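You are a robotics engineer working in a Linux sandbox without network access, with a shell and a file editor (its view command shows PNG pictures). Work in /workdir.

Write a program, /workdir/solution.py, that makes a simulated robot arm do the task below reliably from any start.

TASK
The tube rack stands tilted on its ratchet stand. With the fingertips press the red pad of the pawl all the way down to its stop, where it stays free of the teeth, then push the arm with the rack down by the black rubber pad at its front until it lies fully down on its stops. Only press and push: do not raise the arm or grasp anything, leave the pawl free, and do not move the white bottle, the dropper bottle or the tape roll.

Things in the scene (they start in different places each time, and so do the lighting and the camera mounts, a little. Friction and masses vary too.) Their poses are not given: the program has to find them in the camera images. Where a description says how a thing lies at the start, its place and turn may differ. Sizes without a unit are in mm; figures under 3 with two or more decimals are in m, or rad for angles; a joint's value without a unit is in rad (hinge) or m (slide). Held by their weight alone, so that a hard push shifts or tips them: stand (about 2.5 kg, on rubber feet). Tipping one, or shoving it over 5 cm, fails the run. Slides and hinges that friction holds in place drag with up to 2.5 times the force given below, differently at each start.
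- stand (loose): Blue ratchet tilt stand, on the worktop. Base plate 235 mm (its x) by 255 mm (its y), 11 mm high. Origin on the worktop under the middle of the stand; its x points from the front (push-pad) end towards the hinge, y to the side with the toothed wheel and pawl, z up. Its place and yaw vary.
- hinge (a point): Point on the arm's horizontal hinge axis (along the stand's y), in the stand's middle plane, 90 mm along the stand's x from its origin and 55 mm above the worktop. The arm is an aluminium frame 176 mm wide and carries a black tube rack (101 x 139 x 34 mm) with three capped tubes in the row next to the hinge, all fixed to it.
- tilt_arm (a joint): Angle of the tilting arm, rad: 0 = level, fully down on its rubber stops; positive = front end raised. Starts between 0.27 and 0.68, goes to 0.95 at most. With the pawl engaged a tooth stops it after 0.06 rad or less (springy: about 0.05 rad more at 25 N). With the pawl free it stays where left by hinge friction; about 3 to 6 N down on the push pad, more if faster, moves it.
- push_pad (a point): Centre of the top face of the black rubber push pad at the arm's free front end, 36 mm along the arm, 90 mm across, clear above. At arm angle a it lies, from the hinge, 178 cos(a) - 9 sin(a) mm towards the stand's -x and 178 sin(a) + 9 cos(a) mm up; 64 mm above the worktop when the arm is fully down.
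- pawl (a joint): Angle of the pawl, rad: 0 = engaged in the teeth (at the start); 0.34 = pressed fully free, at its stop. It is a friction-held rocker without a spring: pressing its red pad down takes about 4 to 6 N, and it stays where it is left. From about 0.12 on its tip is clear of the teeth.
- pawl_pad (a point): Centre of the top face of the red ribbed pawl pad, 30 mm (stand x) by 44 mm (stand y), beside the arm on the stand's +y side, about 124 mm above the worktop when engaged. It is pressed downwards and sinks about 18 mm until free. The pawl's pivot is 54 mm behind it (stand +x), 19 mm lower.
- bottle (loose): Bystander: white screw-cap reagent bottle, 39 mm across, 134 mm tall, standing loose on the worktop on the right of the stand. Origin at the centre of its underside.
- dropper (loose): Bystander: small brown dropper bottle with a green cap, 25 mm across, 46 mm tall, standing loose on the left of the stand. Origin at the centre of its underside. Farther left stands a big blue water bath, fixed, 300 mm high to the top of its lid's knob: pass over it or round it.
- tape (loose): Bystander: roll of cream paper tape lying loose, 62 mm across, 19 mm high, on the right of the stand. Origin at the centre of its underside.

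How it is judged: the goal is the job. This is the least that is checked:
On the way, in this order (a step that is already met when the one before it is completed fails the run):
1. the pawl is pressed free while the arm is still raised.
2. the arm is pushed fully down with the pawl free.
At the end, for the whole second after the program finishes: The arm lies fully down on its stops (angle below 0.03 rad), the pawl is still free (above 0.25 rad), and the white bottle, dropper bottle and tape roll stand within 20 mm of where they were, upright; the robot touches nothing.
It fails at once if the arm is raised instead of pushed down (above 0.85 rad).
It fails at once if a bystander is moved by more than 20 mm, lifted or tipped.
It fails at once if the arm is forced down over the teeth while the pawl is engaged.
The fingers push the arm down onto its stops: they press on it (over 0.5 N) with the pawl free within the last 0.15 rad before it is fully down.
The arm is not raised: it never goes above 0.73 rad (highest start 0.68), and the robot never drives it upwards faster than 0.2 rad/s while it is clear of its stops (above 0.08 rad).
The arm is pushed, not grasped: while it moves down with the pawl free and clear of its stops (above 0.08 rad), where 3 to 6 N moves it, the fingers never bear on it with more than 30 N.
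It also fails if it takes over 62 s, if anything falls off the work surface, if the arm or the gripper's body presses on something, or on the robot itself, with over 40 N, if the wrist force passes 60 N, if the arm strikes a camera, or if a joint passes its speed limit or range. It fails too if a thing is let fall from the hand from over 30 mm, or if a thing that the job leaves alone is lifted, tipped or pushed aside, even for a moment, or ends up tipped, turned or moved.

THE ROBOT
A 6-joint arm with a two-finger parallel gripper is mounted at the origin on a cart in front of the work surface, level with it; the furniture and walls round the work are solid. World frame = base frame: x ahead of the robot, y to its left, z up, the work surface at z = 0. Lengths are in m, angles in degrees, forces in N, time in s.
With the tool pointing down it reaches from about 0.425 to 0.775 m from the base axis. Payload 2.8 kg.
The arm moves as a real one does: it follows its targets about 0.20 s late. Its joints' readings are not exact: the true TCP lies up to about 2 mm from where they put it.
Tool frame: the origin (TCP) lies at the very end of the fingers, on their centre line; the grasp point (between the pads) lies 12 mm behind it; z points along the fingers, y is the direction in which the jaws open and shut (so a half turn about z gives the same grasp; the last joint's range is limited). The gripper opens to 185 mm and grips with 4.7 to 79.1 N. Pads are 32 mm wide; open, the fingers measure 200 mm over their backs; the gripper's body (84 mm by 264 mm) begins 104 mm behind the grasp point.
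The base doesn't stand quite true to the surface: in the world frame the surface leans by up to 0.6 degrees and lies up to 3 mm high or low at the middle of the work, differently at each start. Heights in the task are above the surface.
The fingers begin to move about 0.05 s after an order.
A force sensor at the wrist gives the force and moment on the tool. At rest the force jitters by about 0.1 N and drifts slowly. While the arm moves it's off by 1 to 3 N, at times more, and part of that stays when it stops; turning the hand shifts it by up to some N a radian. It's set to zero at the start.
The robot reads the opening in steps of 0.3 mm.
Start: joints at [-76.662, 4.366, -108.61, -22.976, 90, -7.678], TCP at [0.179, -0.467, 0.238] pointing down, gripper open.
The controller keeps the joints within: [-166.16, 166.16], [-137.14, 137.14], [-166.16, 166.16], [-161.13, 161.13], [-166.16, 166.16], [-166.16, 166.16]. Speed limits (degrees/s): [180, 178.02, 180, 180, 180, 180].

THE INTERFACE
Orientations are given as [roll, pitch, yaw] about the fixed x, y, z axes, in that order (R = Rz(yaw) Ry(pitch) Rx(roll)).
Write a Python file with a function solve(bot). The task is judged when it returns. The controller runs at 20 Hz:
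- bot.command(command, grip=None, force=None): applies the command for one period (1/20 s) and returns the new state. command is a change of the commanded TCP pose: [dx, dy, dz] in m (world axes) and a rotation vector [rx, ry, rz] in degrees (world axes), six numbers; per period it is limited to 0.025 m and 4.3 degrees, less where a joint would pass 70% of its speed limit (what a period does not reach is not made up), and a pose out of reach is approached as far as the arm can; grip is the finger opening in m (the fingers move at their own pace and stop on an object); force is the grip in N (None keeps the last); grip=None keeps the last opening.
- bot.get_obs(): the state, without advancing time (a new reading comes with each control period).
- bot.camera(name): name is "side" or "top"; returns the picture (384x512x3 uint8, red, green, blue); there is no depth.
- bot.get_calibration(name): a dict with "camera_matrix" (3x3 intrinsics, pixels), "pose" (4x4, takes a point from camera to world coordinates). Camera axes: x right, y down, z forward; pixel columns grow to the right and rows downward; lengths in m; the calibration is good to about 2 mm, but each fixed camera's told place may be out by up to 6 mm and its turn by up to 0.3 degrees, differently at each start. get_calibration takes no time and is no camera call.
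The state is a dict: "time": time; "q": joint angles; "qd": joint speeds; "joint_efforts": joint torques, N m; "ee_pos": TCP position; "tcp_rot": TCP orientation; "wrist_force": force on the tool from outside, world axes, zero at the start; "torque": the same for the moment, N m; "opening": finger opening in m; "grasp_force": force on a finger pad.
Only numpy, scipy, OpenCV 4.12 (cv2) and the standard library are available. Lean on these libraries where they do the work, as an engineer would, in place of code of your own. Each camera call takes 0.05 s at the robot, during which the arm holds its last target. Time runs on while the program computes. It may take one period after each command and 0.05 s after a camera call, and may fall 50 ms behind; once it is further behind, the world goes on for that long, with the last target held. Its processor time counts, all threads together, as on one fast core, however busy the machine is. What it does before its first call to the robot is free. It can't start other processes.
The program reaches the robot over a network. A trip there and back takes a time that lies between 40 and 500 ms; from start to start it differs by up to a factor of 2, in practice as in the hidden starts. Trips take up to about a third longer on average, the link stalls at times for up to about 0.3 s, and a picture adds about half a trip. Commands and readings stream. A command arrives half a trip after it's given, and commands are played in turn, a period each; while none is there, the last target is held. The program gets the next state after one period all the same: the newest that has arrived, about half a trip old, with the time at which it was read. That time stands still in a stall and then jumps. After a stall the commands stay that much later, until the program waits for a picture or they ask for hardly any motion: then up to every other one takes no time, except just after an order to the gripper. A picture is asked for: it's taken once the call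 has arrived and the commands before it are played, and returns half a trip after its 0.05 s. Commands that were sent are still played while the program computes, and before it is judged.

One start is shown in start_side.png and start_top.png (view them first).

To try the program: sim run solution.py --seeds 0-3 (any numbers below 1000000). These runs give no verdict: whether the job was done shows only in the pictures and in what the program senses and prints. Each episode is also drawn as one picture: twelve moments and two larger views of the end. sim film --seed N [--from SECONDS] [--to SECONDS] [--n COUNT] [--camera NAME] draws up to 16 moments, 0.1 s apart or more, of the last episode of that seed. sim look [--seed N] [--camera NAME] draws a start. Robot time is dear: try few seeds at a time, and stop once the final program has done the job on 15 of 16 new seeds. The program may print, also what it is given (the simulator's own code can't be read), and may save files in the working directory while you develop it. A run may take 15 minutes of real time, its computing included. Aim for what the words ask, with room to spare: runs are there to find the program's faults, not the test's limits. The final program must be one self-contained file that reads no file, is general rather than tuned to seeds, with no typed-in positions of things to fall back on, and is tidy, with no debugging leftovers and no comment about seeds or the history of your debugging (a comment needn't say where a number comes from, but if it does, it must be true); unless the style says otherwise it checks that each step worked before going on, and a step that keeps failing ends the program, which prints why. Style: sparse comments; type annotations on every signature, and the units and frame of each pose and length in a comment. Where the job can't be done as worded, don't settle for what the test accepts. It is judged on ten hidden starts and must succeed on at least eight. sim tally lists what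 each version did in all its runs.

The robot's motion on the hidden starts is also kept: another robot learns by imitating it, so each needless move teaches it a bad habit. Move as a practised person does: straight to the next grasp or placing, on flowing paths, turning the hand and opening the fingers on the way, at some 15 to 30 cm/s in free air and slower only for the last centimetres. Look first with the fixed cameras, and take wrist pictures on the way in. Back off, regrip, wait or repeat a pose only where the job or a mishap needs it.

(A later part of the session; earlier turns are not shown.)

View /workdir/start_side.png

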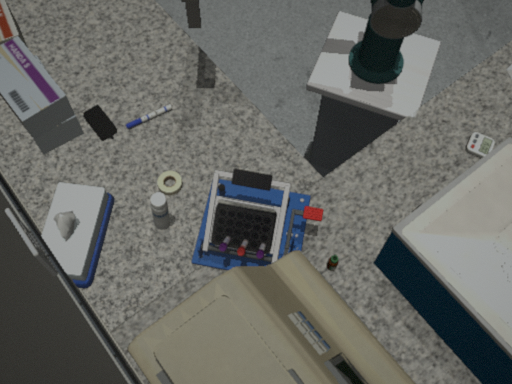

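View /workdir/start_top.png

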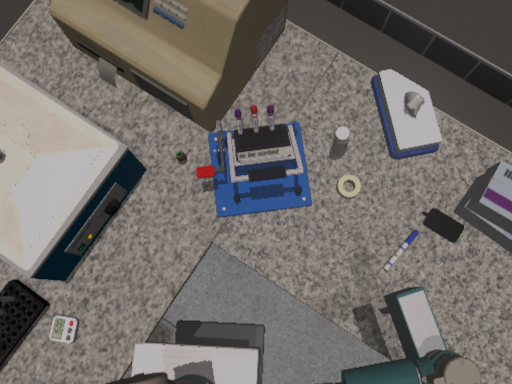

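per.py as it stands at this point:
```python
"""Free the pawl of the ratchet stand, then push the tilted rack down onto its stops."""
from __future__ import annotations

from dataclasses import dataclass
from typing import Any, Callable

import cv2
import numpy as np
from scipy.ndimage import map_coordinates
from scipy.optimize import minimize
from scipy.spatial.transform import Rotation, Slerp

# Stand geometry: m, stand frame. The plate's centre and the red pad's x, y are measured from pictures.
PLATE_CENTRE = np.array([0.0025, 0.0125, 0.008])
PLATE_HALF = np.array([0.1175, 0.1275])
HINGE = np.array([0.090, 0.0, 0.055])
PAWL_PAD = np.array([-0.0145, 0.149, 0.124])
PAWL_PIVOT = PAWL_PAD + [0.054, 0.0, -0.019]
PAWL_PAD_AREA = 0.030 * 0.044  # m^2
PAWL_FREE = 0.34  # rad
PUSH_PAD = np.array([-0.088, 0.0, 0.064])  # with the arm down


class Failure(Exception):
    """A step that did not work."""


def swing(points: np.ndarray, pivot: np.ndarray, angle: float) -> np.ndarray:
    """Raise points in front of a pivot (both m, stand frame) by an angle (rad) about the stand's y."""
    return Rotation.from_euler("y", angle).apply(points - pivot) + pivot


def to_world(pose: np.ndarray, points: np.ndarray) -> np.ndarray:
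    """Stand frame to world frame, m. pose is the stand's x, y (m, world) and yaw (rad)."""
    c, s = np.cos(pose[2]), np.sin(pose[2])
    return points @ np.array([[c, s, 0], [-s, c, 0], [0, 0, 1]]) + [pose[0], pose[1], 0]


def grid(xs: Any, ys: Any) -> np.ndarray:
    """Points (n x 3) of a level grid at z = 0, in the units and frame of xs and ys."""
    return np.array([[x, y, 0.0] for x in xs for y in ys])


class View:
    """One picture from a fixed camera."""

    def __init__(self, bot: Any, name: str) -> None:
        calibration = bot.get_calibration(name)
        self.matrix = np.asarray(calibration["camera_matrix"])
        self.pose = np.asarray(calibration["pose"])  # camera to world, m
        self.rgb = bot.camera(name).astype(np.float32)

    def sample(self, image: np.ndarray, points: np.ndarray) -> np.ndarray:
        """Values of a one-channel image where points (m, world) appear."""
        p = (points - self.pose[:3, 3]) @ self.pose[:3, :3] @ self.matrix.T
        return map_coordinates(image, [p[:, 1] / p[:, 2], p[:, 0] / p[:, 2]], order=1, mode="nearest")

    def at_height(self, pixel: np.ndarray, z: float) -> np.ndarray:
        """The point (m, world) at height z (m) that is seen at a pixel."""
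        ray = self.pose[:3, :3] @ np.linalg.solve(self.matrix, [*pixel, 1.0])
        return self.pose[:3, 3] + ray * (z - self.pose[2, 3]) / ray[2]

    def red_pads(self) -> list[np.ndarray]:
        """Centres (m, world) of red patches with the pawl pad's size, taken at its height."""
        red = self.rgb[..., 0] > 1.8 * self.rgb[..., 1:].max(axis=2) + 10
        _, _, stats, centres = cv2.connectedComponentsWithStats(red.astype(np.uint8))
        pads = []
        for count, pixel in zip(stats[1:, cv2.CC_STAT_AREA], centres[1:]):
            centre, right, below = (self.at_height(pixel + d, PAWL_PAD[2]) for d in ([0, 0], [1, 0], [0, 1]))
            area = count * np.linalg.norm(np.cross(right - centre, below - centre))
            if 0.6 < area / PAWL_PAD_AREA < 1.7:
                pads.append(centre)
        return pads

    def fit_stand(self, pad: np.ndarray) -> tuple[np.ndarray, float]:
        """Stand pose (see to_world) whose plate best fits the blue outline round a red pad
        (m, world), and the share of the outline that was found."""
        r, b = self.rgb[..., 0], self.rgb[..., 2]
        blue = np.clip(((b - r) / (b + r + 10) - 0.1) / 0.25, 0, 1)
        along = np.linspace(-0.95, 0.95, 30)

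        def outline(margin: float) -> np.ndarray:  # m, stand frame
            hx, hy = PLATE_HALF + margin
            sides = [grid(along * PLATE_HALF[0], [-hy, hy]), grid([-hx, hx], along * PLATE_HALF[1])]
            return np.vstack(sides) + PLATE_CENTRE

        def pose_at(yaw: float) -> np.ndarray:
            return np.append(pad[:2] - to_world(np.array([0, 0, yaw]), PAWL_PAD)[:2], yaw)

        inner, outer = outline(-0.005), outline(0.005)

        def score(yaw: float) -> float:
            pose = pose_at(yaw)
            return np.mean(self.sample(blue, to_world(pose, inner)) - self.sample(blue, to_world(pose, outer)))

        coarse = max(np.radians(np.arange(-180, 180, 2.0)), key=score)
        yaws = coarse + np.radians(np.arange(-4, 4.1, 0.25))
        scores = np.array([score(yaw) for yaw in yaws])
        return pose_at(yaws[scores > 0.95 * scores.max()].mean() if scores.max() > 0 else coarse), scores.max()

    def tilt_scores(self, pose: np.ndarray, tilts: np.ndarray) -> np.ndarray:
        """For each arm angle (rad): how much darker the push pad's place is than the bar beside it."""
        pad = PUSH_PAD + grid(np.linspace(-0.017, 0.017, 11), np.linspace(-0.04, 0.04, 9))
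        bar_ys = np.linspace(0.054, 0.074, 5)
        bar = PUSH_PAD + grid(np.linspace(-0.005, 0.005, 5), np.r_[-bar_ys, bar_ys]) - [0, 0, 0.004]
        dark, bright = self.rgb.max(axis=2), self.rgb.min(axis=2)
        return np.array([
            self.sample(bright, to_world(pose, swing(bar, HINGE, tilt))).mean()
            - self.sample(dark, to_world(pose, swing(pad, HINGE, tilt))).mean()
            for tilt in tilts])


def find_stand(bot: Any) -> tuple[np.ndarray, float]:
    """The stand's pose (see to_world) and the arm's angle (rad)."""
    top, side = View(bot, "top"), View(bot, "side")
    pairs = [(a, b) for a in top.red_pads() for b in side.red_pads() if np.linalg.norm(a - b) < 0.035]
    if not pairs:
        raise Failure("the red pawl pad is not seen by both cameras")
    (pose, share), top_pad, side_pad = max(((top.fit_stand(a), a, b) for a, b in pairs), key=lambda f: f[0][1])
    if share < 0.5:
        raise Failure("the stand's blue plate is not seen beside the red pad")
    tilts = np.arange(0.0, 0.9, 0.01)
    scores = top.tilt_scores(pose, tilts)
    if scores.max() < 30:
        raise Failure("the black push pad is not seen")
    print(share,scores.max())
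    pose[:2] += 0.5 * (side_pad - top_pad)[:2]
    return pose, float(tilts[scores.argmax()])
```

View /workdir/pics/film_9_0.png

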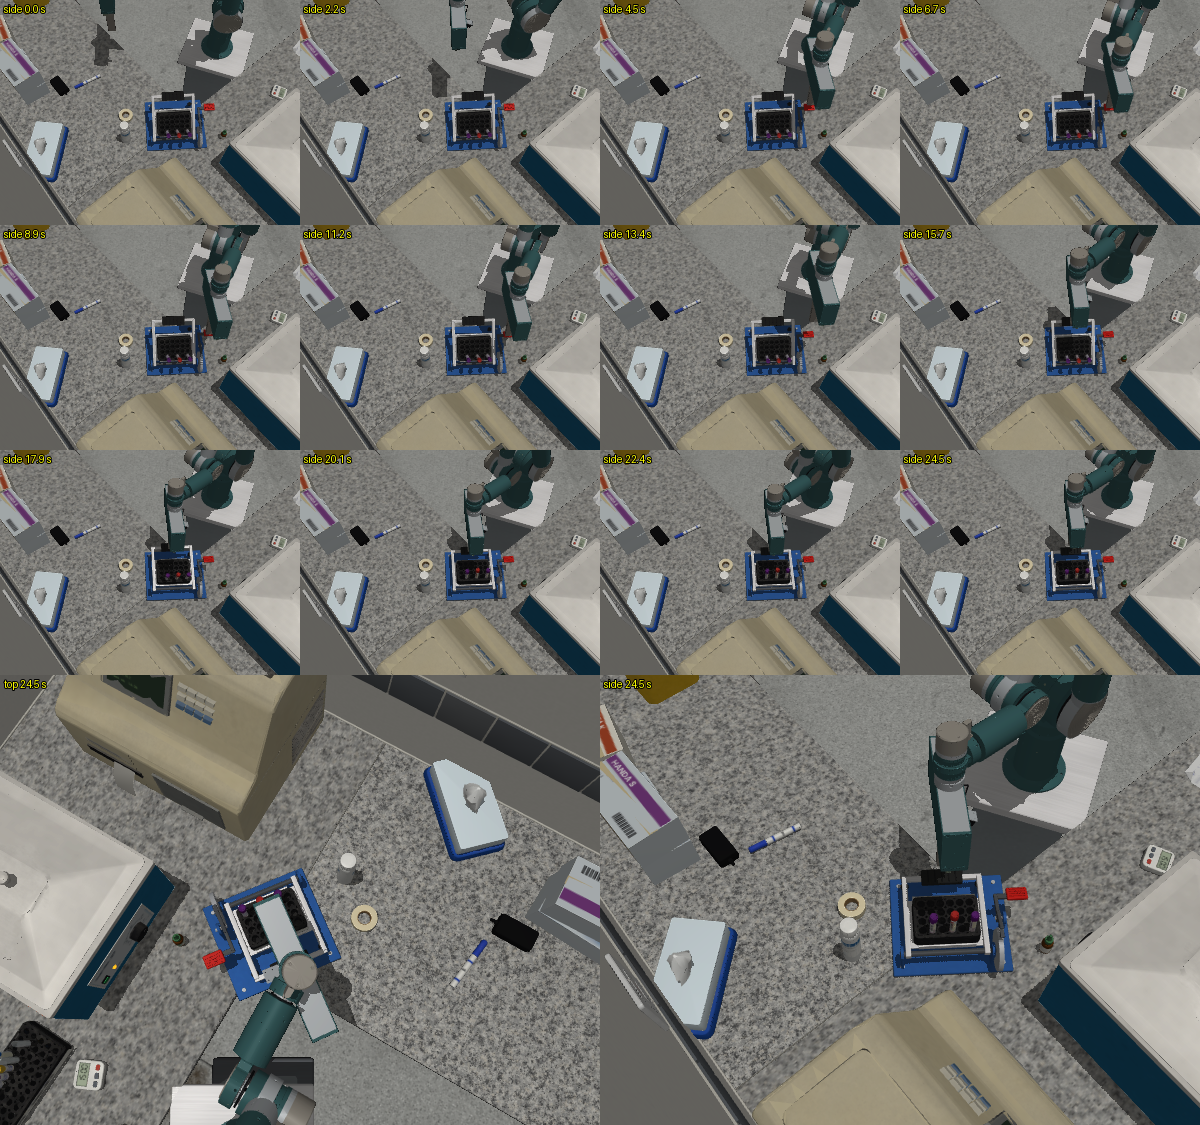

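```bash
cd /workdir; python3 - <<'E'
s=open('per.py').read()
s=s.replace("    print(share,scores.max())\n","")
s=s.replace("from dataclasses import dataclass\nfrom typing import Any, Callable\n","from typing import Any\n")
s=s.replace("from scipy.ndimage import map_coordinates\nfrom scipy.optimize import minimize\n","from scipy.interpolate import BSpline\nfrom scipy.ndimage import map_coordinates\n")
s=s.replace('''PUSH_PAD = np.array([-0.088, 0.0, 0.064])  # with the arm down
''','''PUSH_PAD = np.array([-0.088, 0.0, 0.064])  # with the arm down
AIM = np.array([-0.003, 0.0, 0.0])  # from a pad's centre to the place that is pressed

PRESSING_EDGE = np.array([0.0, 0.0075, 0.0])  # m, tool frame: the shut fingertips' edge nearest the robot
UP = np.array([0.0, 0.0, 1.0])

PERIOD = 0.05  # s
AIR_SPEED = 0.28  # m/s
PAWL_SPEED = 0.035  # m/s
ARM_SPEED = 0.07  # m/s
ACCELERATION = 0.6  # m/s^2
STOP_BRAKING = 0.15  # m/s^2
OVERRUN = 0.002  # m commanded past a stop before its force is reported
TOUCH_FORCE = 2.0  # N
STOP_FORCE = 5.0  # N above the sliding friction
JAM_FORCE = 27.0  # N
ATTEMPTS = 2
''')
s=s.replace('''        pad = PUSH_PAD + grid(np.linspace(-0.017, 0.017, 11), np.linspace(-0.04, 0.04, 9))
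''','''        middle = PUSH_PAD - 0.006 * UP  # m, stand frame: inside the pad, as its front face is seen too
        pad = middle + grid(np.linspace(-0.017, 0.017, 11), np.linspace(-0.04, 0.04, 9))
''').replace("bar = PUSH_PAD + grid(np.linspace(-0.005, 0.005, 5), np.r_[-bar_ys, bar_ys]) - [0, 0, 0.004]","bar = middle + grid(np.linspace(-0.005, 0.005, 5), np.r_[-bar_ys, bar_ys])")
s+='''

def curve(*controls: np.ndarray) -> np.ndarray:
    """Points of a smooth curve from the first control point to the last (m, world)."""
    degree = min(3, len(controls) - 1)
    knots = np.pad(np.linspace(0, 1, len(controls) - degree + 1), degree, mode="edge")
    return BSpline(knots, np.array(controls), degree)(np.linspace(0, 1, 200))


class Path:
    """A way through free air, on which the hand turns, and a stroke that may follow it."""

    def __init__(self, air: np.ndarray, turn: list[Rotation], stroke: np.ndarray | None = None,
                 stroke_speed: float = 0.0) -> None:
        """air, stroke: TCP points (m, world); turn: first and last orientation (world); stroke_speed: m/s."""
        self.points = air if stroke is None else np.vstack([air, stroke[1:]])
        self.marks = np.r_[0, np.cumsum(np.linalg.norm(np.diff(self.points, axis=0), axis=1))]  # m along
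        self.air_length, self.length = self.marks[len(air) - 1], self.marks[-1]
        self.turn = Slerp([0, 1], Rotation.concatenate(turn))
        bend = np.linalg.norm(np.gradient(np.gradient(self.points, self.marks, axis=0), self.marks, axis=0), axis=1)
        speeds = np.minimum(AIR_SPEED, np.sqrt(ACCELERATION / (bend + 1e-6)))
        speeds[len(air) - 1:] = stroke_speed
        braking = 2 * ACCELERATION * self.marks
        self.speeds = np.sqrt(np.maximum(np.minimum.accumulate((speeds**2 + braking)[::-1])[::-1] - braking, 0))

    def pose(self, along: float) -> tuple[np.ndarray, Rotation]:
        """TCP position (m) and orientation, world frame, at a distance (m) along the path."""
        share = min(along / (0.85 * self.air_length), 1.0)
        position = np.array([np.interp(along, self.marks, axis) for axis in self.points.T])
        return position, self.turn(share**2 * (3 - 2 * share))

    def next_speed(self, along: float, speed: float) -> float:
        """Speed (m/s) for the next period at a distance (m) along the path."""
        allowed = np.interp(along + speed * PERIOD, self.marks, self.speeds)
        return min(speed + ACCELERATION * PERIOD, max(allowed, ACCELERATION * PERIOD / 2))


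class Hand:
    """Streams poses to the robot, with the fingers shut."""

    def __init__(self, bot: Any) -> None:
        self.bot = bot
        self.state = bot.get_obs()
        self.position = np.array(self.state["ee_pos"])  # commanded TCP: m, world
        self.rotation = Rotation.from_euler("xyz", self.state["tcp_rot"], degrees=True)  # commanded, world
        self.trail = [self.position]
        self.fresh = True  # whether the last period brought a new reading

    def step(self, position: np.ndarray, rotation: Rotation) -> None:
        """Command a TCP pose (m, world) for one period."""
        change = np.r_[position - self.position, (rotation * self.rotation.inv()).as_rotvec(degrees=True)]
        state = self.bot.command(change, grip=0.0, force=40.0) if len(self.trail) == 1 else self.bot.command(change)
        self.fresh = state["time"] > self.state["time"]
        self.state, self.position, self.rotation = state, position, rotation
        self.trail.append(position)

    def delay(self) -> float:
        """Time (s) from commanding a position to reading it back. Valid while moving."""
        distances = np.linalg.norm(np.array(self.trail[:-30:-1]) - self.state["ee_pos"], axis=1)
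        return max((distances.argmin() + 1) * PERIOD, 0.3)

    def glide(self, path: Path) -> None:
        """Follow a path through free air to its end."""
        along = speed = 0.0
        while along < path.length:
            speed = path.next_speed(along, speed)
            along += speed * PERIOD
            self.step(*path.pose(along))

    def press(self, path: Path, name: str, stop_z: float, margin: float, travel: float | None = None) -> float:
        """Follow a path until its stroke meets a firm stop, and return the TCP's height there (m, world).

        The stop is expected within margin (m) of stop_z (m, world). There the hand creeps, so that it
        goes only OVERRUN further before it hears of the stop. travel (m), if known, is the distance from
        the first touch to the stop, and narrows that stretch.
        """
        creep_z = stop_z + margin
        entry = path.pose(path.air_length)[0]
        along = speed = 0.0
        creep = OVERRUN
        readings = np.empty((0, 2))  # TCP height (m, world) and upward force (N)
        held = 0
        while held * PERIOD < 1.5:
            speed = path.next_speed(along, speed)
            if along >= path.air_length:
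                room = self.position[2] - creep_z
                if room > 0:
                    creep = OVERRUN / self.delay()
                    speed = min(speed, max(creep, np.sqrt(2 * STOP_BRAKING * room) - STOP_BRAKING * PERIOD))
                else:
                    speed = creep if self.fresh else 0.0
            along += speed * PERIOD
            held += along >= path.length
            self.step(*path.pose(along))

            z, force = self.state["ee_pos"][2], self.state["wrist_force"]
            near = np.linalg.norm((self.state["ee_pos"] - entry)[:2]) < 0.015
            if self.fresh and (near or len(readings)):
                readings = np.vstack([readings, [z, force[2]]])
            in_air = readings[readings[:, 0] > entry[2] - 0.003, 1]
            if travel and len(in_air) and z > stop_z + 2 * margin and z < entry[2] - 0.003:
                if force[2] > np.median(in_air[-5:]) + TOUCH_FORCE:
                    touch_z = readings[-2:, 0].mean()
                    creep_z = np.clip(touch_z - travel + margin / 2, stop_z - margin / 3, stop_z + margin)
                    travel = None
            sliding = readings[np.abs(readings[:, 0] - z - 0.0035) < 0.0025, 1]
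            stopped = z < creep_z + 0.002 and len(sliding) and force[2] > np.median(sliding) + STOP_FORCE
            if stopped or np.linalg.norm(force) > JAM_FORCE:
                if z > stop_z + margin + 0.002:
                    raise Failure(f"the hand was blocked {1000 * (z - stop_z):.0f} mm above the {name}'s stop")
                return float(z)
        raise Failure(f"the {name}'s stop was not felt")

    def rise(self, z: float) -> None:
        """Lift the TCP straight up to a height (m, world), or by 2 cm at least."""
        top = self.position + max(z - self.position[2], 0.02) * UP
        self.glide(Path(curve(self.position, top), [self.rotation, self.rotation]))


def pressing_rotation(pose: np.ndarray, pad: np.ndarray) -> Rotation:
    """Tool orientation (world) for a pad (m, stand frame) of a stand at pose (see to_world).

    The gripper's wide body lies along the stand's x, clear of what stands beside the stand. It leans
    back, more so at a longer reach, to keep its far end above what stands behind.
    """
    lean = np.interp(np.linalg.norm(to_world(pose, pad)[:2]), [0.45, 0.60], [8.0, 16.0])
    down = Rotation.from_euler("xyz", [180, 0, -90], degrees=True)
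    return Rotation.from_euler("z", pose[2]) * Rotation.from_euler("y", -lean, degrees=True) * down


def arc(pose: np.ndarray, rotation: Rotation, spot: np.ndarray, pivot: np.ndarray, angles: Any) -> np.ndarray:
    """TCP points (m, world) that keep the pressing edge on a spot swung about a pivot (m, stand frame)."""
    spots = np.array([swing(spot, pivot, angle) for angle in angles])
    return to_world(pose, spots) - rotation.apply(PRESSING_EDGE)


def free_pawl(hand: Hand, pose: np.ndarray, tilt: float) -> float:
    """Press the pawl to its stop. Returns how much higher (m) the stop lay than expected."""
    rotation = pressing_rotation(pose, PAWL_PAD)
    spot = swing(PAWL_PAD, PAWL_PIVOT, -PAWL_FREE) + AIM  # m, stand frame, with the pawl free
    swept = arc(pose, rotation, spot, PAWL_PIVOT, np.linspace(PAWL_FREE, 0, 30))
    touch, stop = swept[0], swept[-1]
    stroke = np.vstack([touch + 0.013 * UP, swept, stop - 0.008 * UP])

    cruise_z = max(swing(PUSH_PAD, HINGE, tilt)[2] + 0.05, touch[2] + 0.06)
    above = np.append(touch[:2], cruise_z)
    back = (hand.position - above) / np.linalg.norm(hand.position - above)
    air = curve(hand.position, above + 0.12 * back, above + 0.04 * back, above, (above + stroke[0]) / 2, stroke[0])
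    path = Path(air, [hand.rotation, rotation], stroke, PAWL_SPEED)
    return hand.press(path, "pawl", stop[2], 0.006, touch[2] - stop[2]) - stop[2]


def lower_arm(hand: Hand, pose: np.ndarray, tilt: float, level: float) -> float:
    """Push the arm from a tilt (rad) to its stops, on a stand that lies level (m) higher than expected.
    Returns how much higher (m) again the stops lay."""
    rotation = pressing_rotation(pose, PUSH_PAD)
    swept = arc(pose, rotation, PUSH_PAD + AIM, HINGE, np.linspace(tilt + 0.08, 0, 60)) + level * UP
    entry, stop = swept[0], swept[-1]
    stroke = np.vstack([swept, stop - 0.006 * UP])

    back = (swept[0] - swept[1]) / np.linalg.norm(swept[0] - swept[1])
    above = np.append(hand.position[:2], entry[2] + 0.06)
    air = curve(hand.position, above, entry + 0.05 * back, entry)
    path = Path(air, [hand.rotation, rotation], stroke, ARM_SPEED)
    return hand.press(path, "arm", stop[2], 0.0035) - stop[2]


def solve(bot: Any) -> None:
    hand = Hand(bot)
    home, home_rotation = hand.position, hand.rotation  # m, world; out of the cameras' way
    for attempt in range(ATTEMPTS):
        if np.linalg.norm(hand.position - home) > 0.01:
            hand.glide(Path(curve(hand.position, home), [hand.rotation, home_rotation]))
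        try:
            pose, tilt = find_stand(bot)
            print(f"stand at ({pose[0]:.3f}, {pose[1]:.3f}) m, yaw {np.degrees(pose[2]):.0f} deg, arm at {tilt:.2f} rad")
            level = free_pawl(hand, pose, tilt)
            print(f"pawl on its stop, {1000 * level:+.1f} mm from the expected height")
            error = lower_arm(hand, pose, tilt, level)
            print(f"arm on its stops, {1000 * error:+.1f} mm from the expected height")
        except Failure as failure:
            print(f"attempt {attempt + 1} failed: {failure}")
            if hand.position[2] < home[2]:
                hand.rise(home[2])
        else:
            hand.rise(hand.position[2] + 0.06)
            return
    print("giving up")
'''
open('solution.py','w').write(s)
E
cat > wrap.txt <<'E'

_solve=solve
def solve(bot):
    import pickle,os
    log=[];pics=[]
    class B:
        def __getattr__(s,n): return getattr(bot,n)
        def camera(s,n):
            im=bot.camera(n);pics.append((n,im,bot.get_calibration(n)));return im
        def command(s,c,**k):
            o=bot.command(c,**k);log.append((np.array(c),o));return o
    o0=bot.get_obs()
    _solve(B())
    for i in range(20): B().command(np.zeros(6))
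    B().camera('top');B().camera('side')
    n='/workdir/logs/%d.pkl'%os.getpid();print(n)
    pickle.dump((o0,log,pics),open(n,'wb'))
E
mkdir -p logs; cat solution.py wrap.txt > dev.py
cat > plot.py <<'E'
import pickle,sys,numpy as np,cv2
rows=[]
for f in sys.argv[1:]:
    o0,log,pics=pickle.load(open(f,'rb'))
    c=o0['ee_pos']+np.cumsum([l[0][:3] for l in log],0);m=np.array([l[1]['ee_pos'] for l in log]);F=np.array([l[1]['wrist_force'] for l in log])
    sp=np.linalg.norm([l[0][:3] for l in log],axis=1)*20
    im=np.full((330,1600,3),255,np.uint8)
    for k in range(0,300,20): cv2.line(im,(k*5,0),(k*5,330),(225,225,225))
    for k in range(0,330,50): cv2.line(im,(0,310-k),(1600,310-k),(225,225,225))
    for y,col in((c[:,2]*1000,(200,200,0)),(m[:,2]*1000,(255,0,0)),(F[:,2]*5,(0,0,255)),(np.linalg.norm(F[:,:2],axis=1)*5,(200,0,200)),(sp*1000,(0,150,0))):
        cv2.polylines(im,[np.c_[np.arange(len(y))*5,310-y].round().astype(np.int32)],False,col,1,cv2.LINE_AA)
    cv2.putText(im,f,(1300,20),0,.6,(0,0,0));rows.append(im)
    print(f,'q3min',min(l[1]['q'][2] for l in log).round(1))
cv2.imwrite('pics/p.png',np.vstack(rows))
E
sim run dev.py --seeds 4-6; python3 plot.py logs/*.pkl
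```

View /workdir/pics/p.png

```text
seed 4: ran (14.99 s)
  peaks (forces smoothed over 0.04 s; joint_speed as a share of its limit): {'wrist_N': 29.3, 'joint_speed': 0.33}
  printed:
    stand at (0.596, -0.098) m, yaw -13 deg, arm at 0.47 rad
    pawl on its stop, +0.7 mm from the expected height
    arm on its stops, +2.4 mm from the expected height
    /workdir/logs/1187.pkl
seed 5: ran (13.94 s)
  peaks (forces smoothed over 0.04 s; joint_speed as a share of its limit): {'wrist_N': 26.15, 'joint_speed': 0.31}
  printed:
    stand at (0.605, -0.116) m, yaw -7 deg, arm at 0.29 rad
    pawl on its stop, -0.5 mm from the expected height
    arm on its stops, +0.2 mm from the expected height
    /workdir/logs/1188.pkl
seed 6: ran (25.13 s)
  peaks (forces smoothed over 0.04 s; joint_speed as a share of its limit): {'wrist_N': 32.94, 'joint_speed': 0.37}
  printed:
    stand at (0.500, -0.082) m, yaw -14 deg, arm at 0.66 rad
    pawl on its stop, +2.2 mm from the expected height
    attempt 1 failed: the hand was blocked 41 mm above the arm's stop
    stand at (0.504, -0.084) m, yaw -13 deg, arm at 0.67 rad
    pawl on its stop, +2.7 mm from the expected height
    arm on its stops, +0.9 mm from the expected height
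    /workdir/logs/1189.pkl
seed 4 drawn, picture: /workdir/pics/film_12_4.png
seed 5 drawn, picture: /workdir/pics/film_12_5.png
seed 6 drawn, picture: /workdir/pics/film_12_6.png
3 run
logs/1187.pkl q3min -135.7
logs/1188.pkl q3min -133.9
logs/1189.pkl q3min -151.2
```

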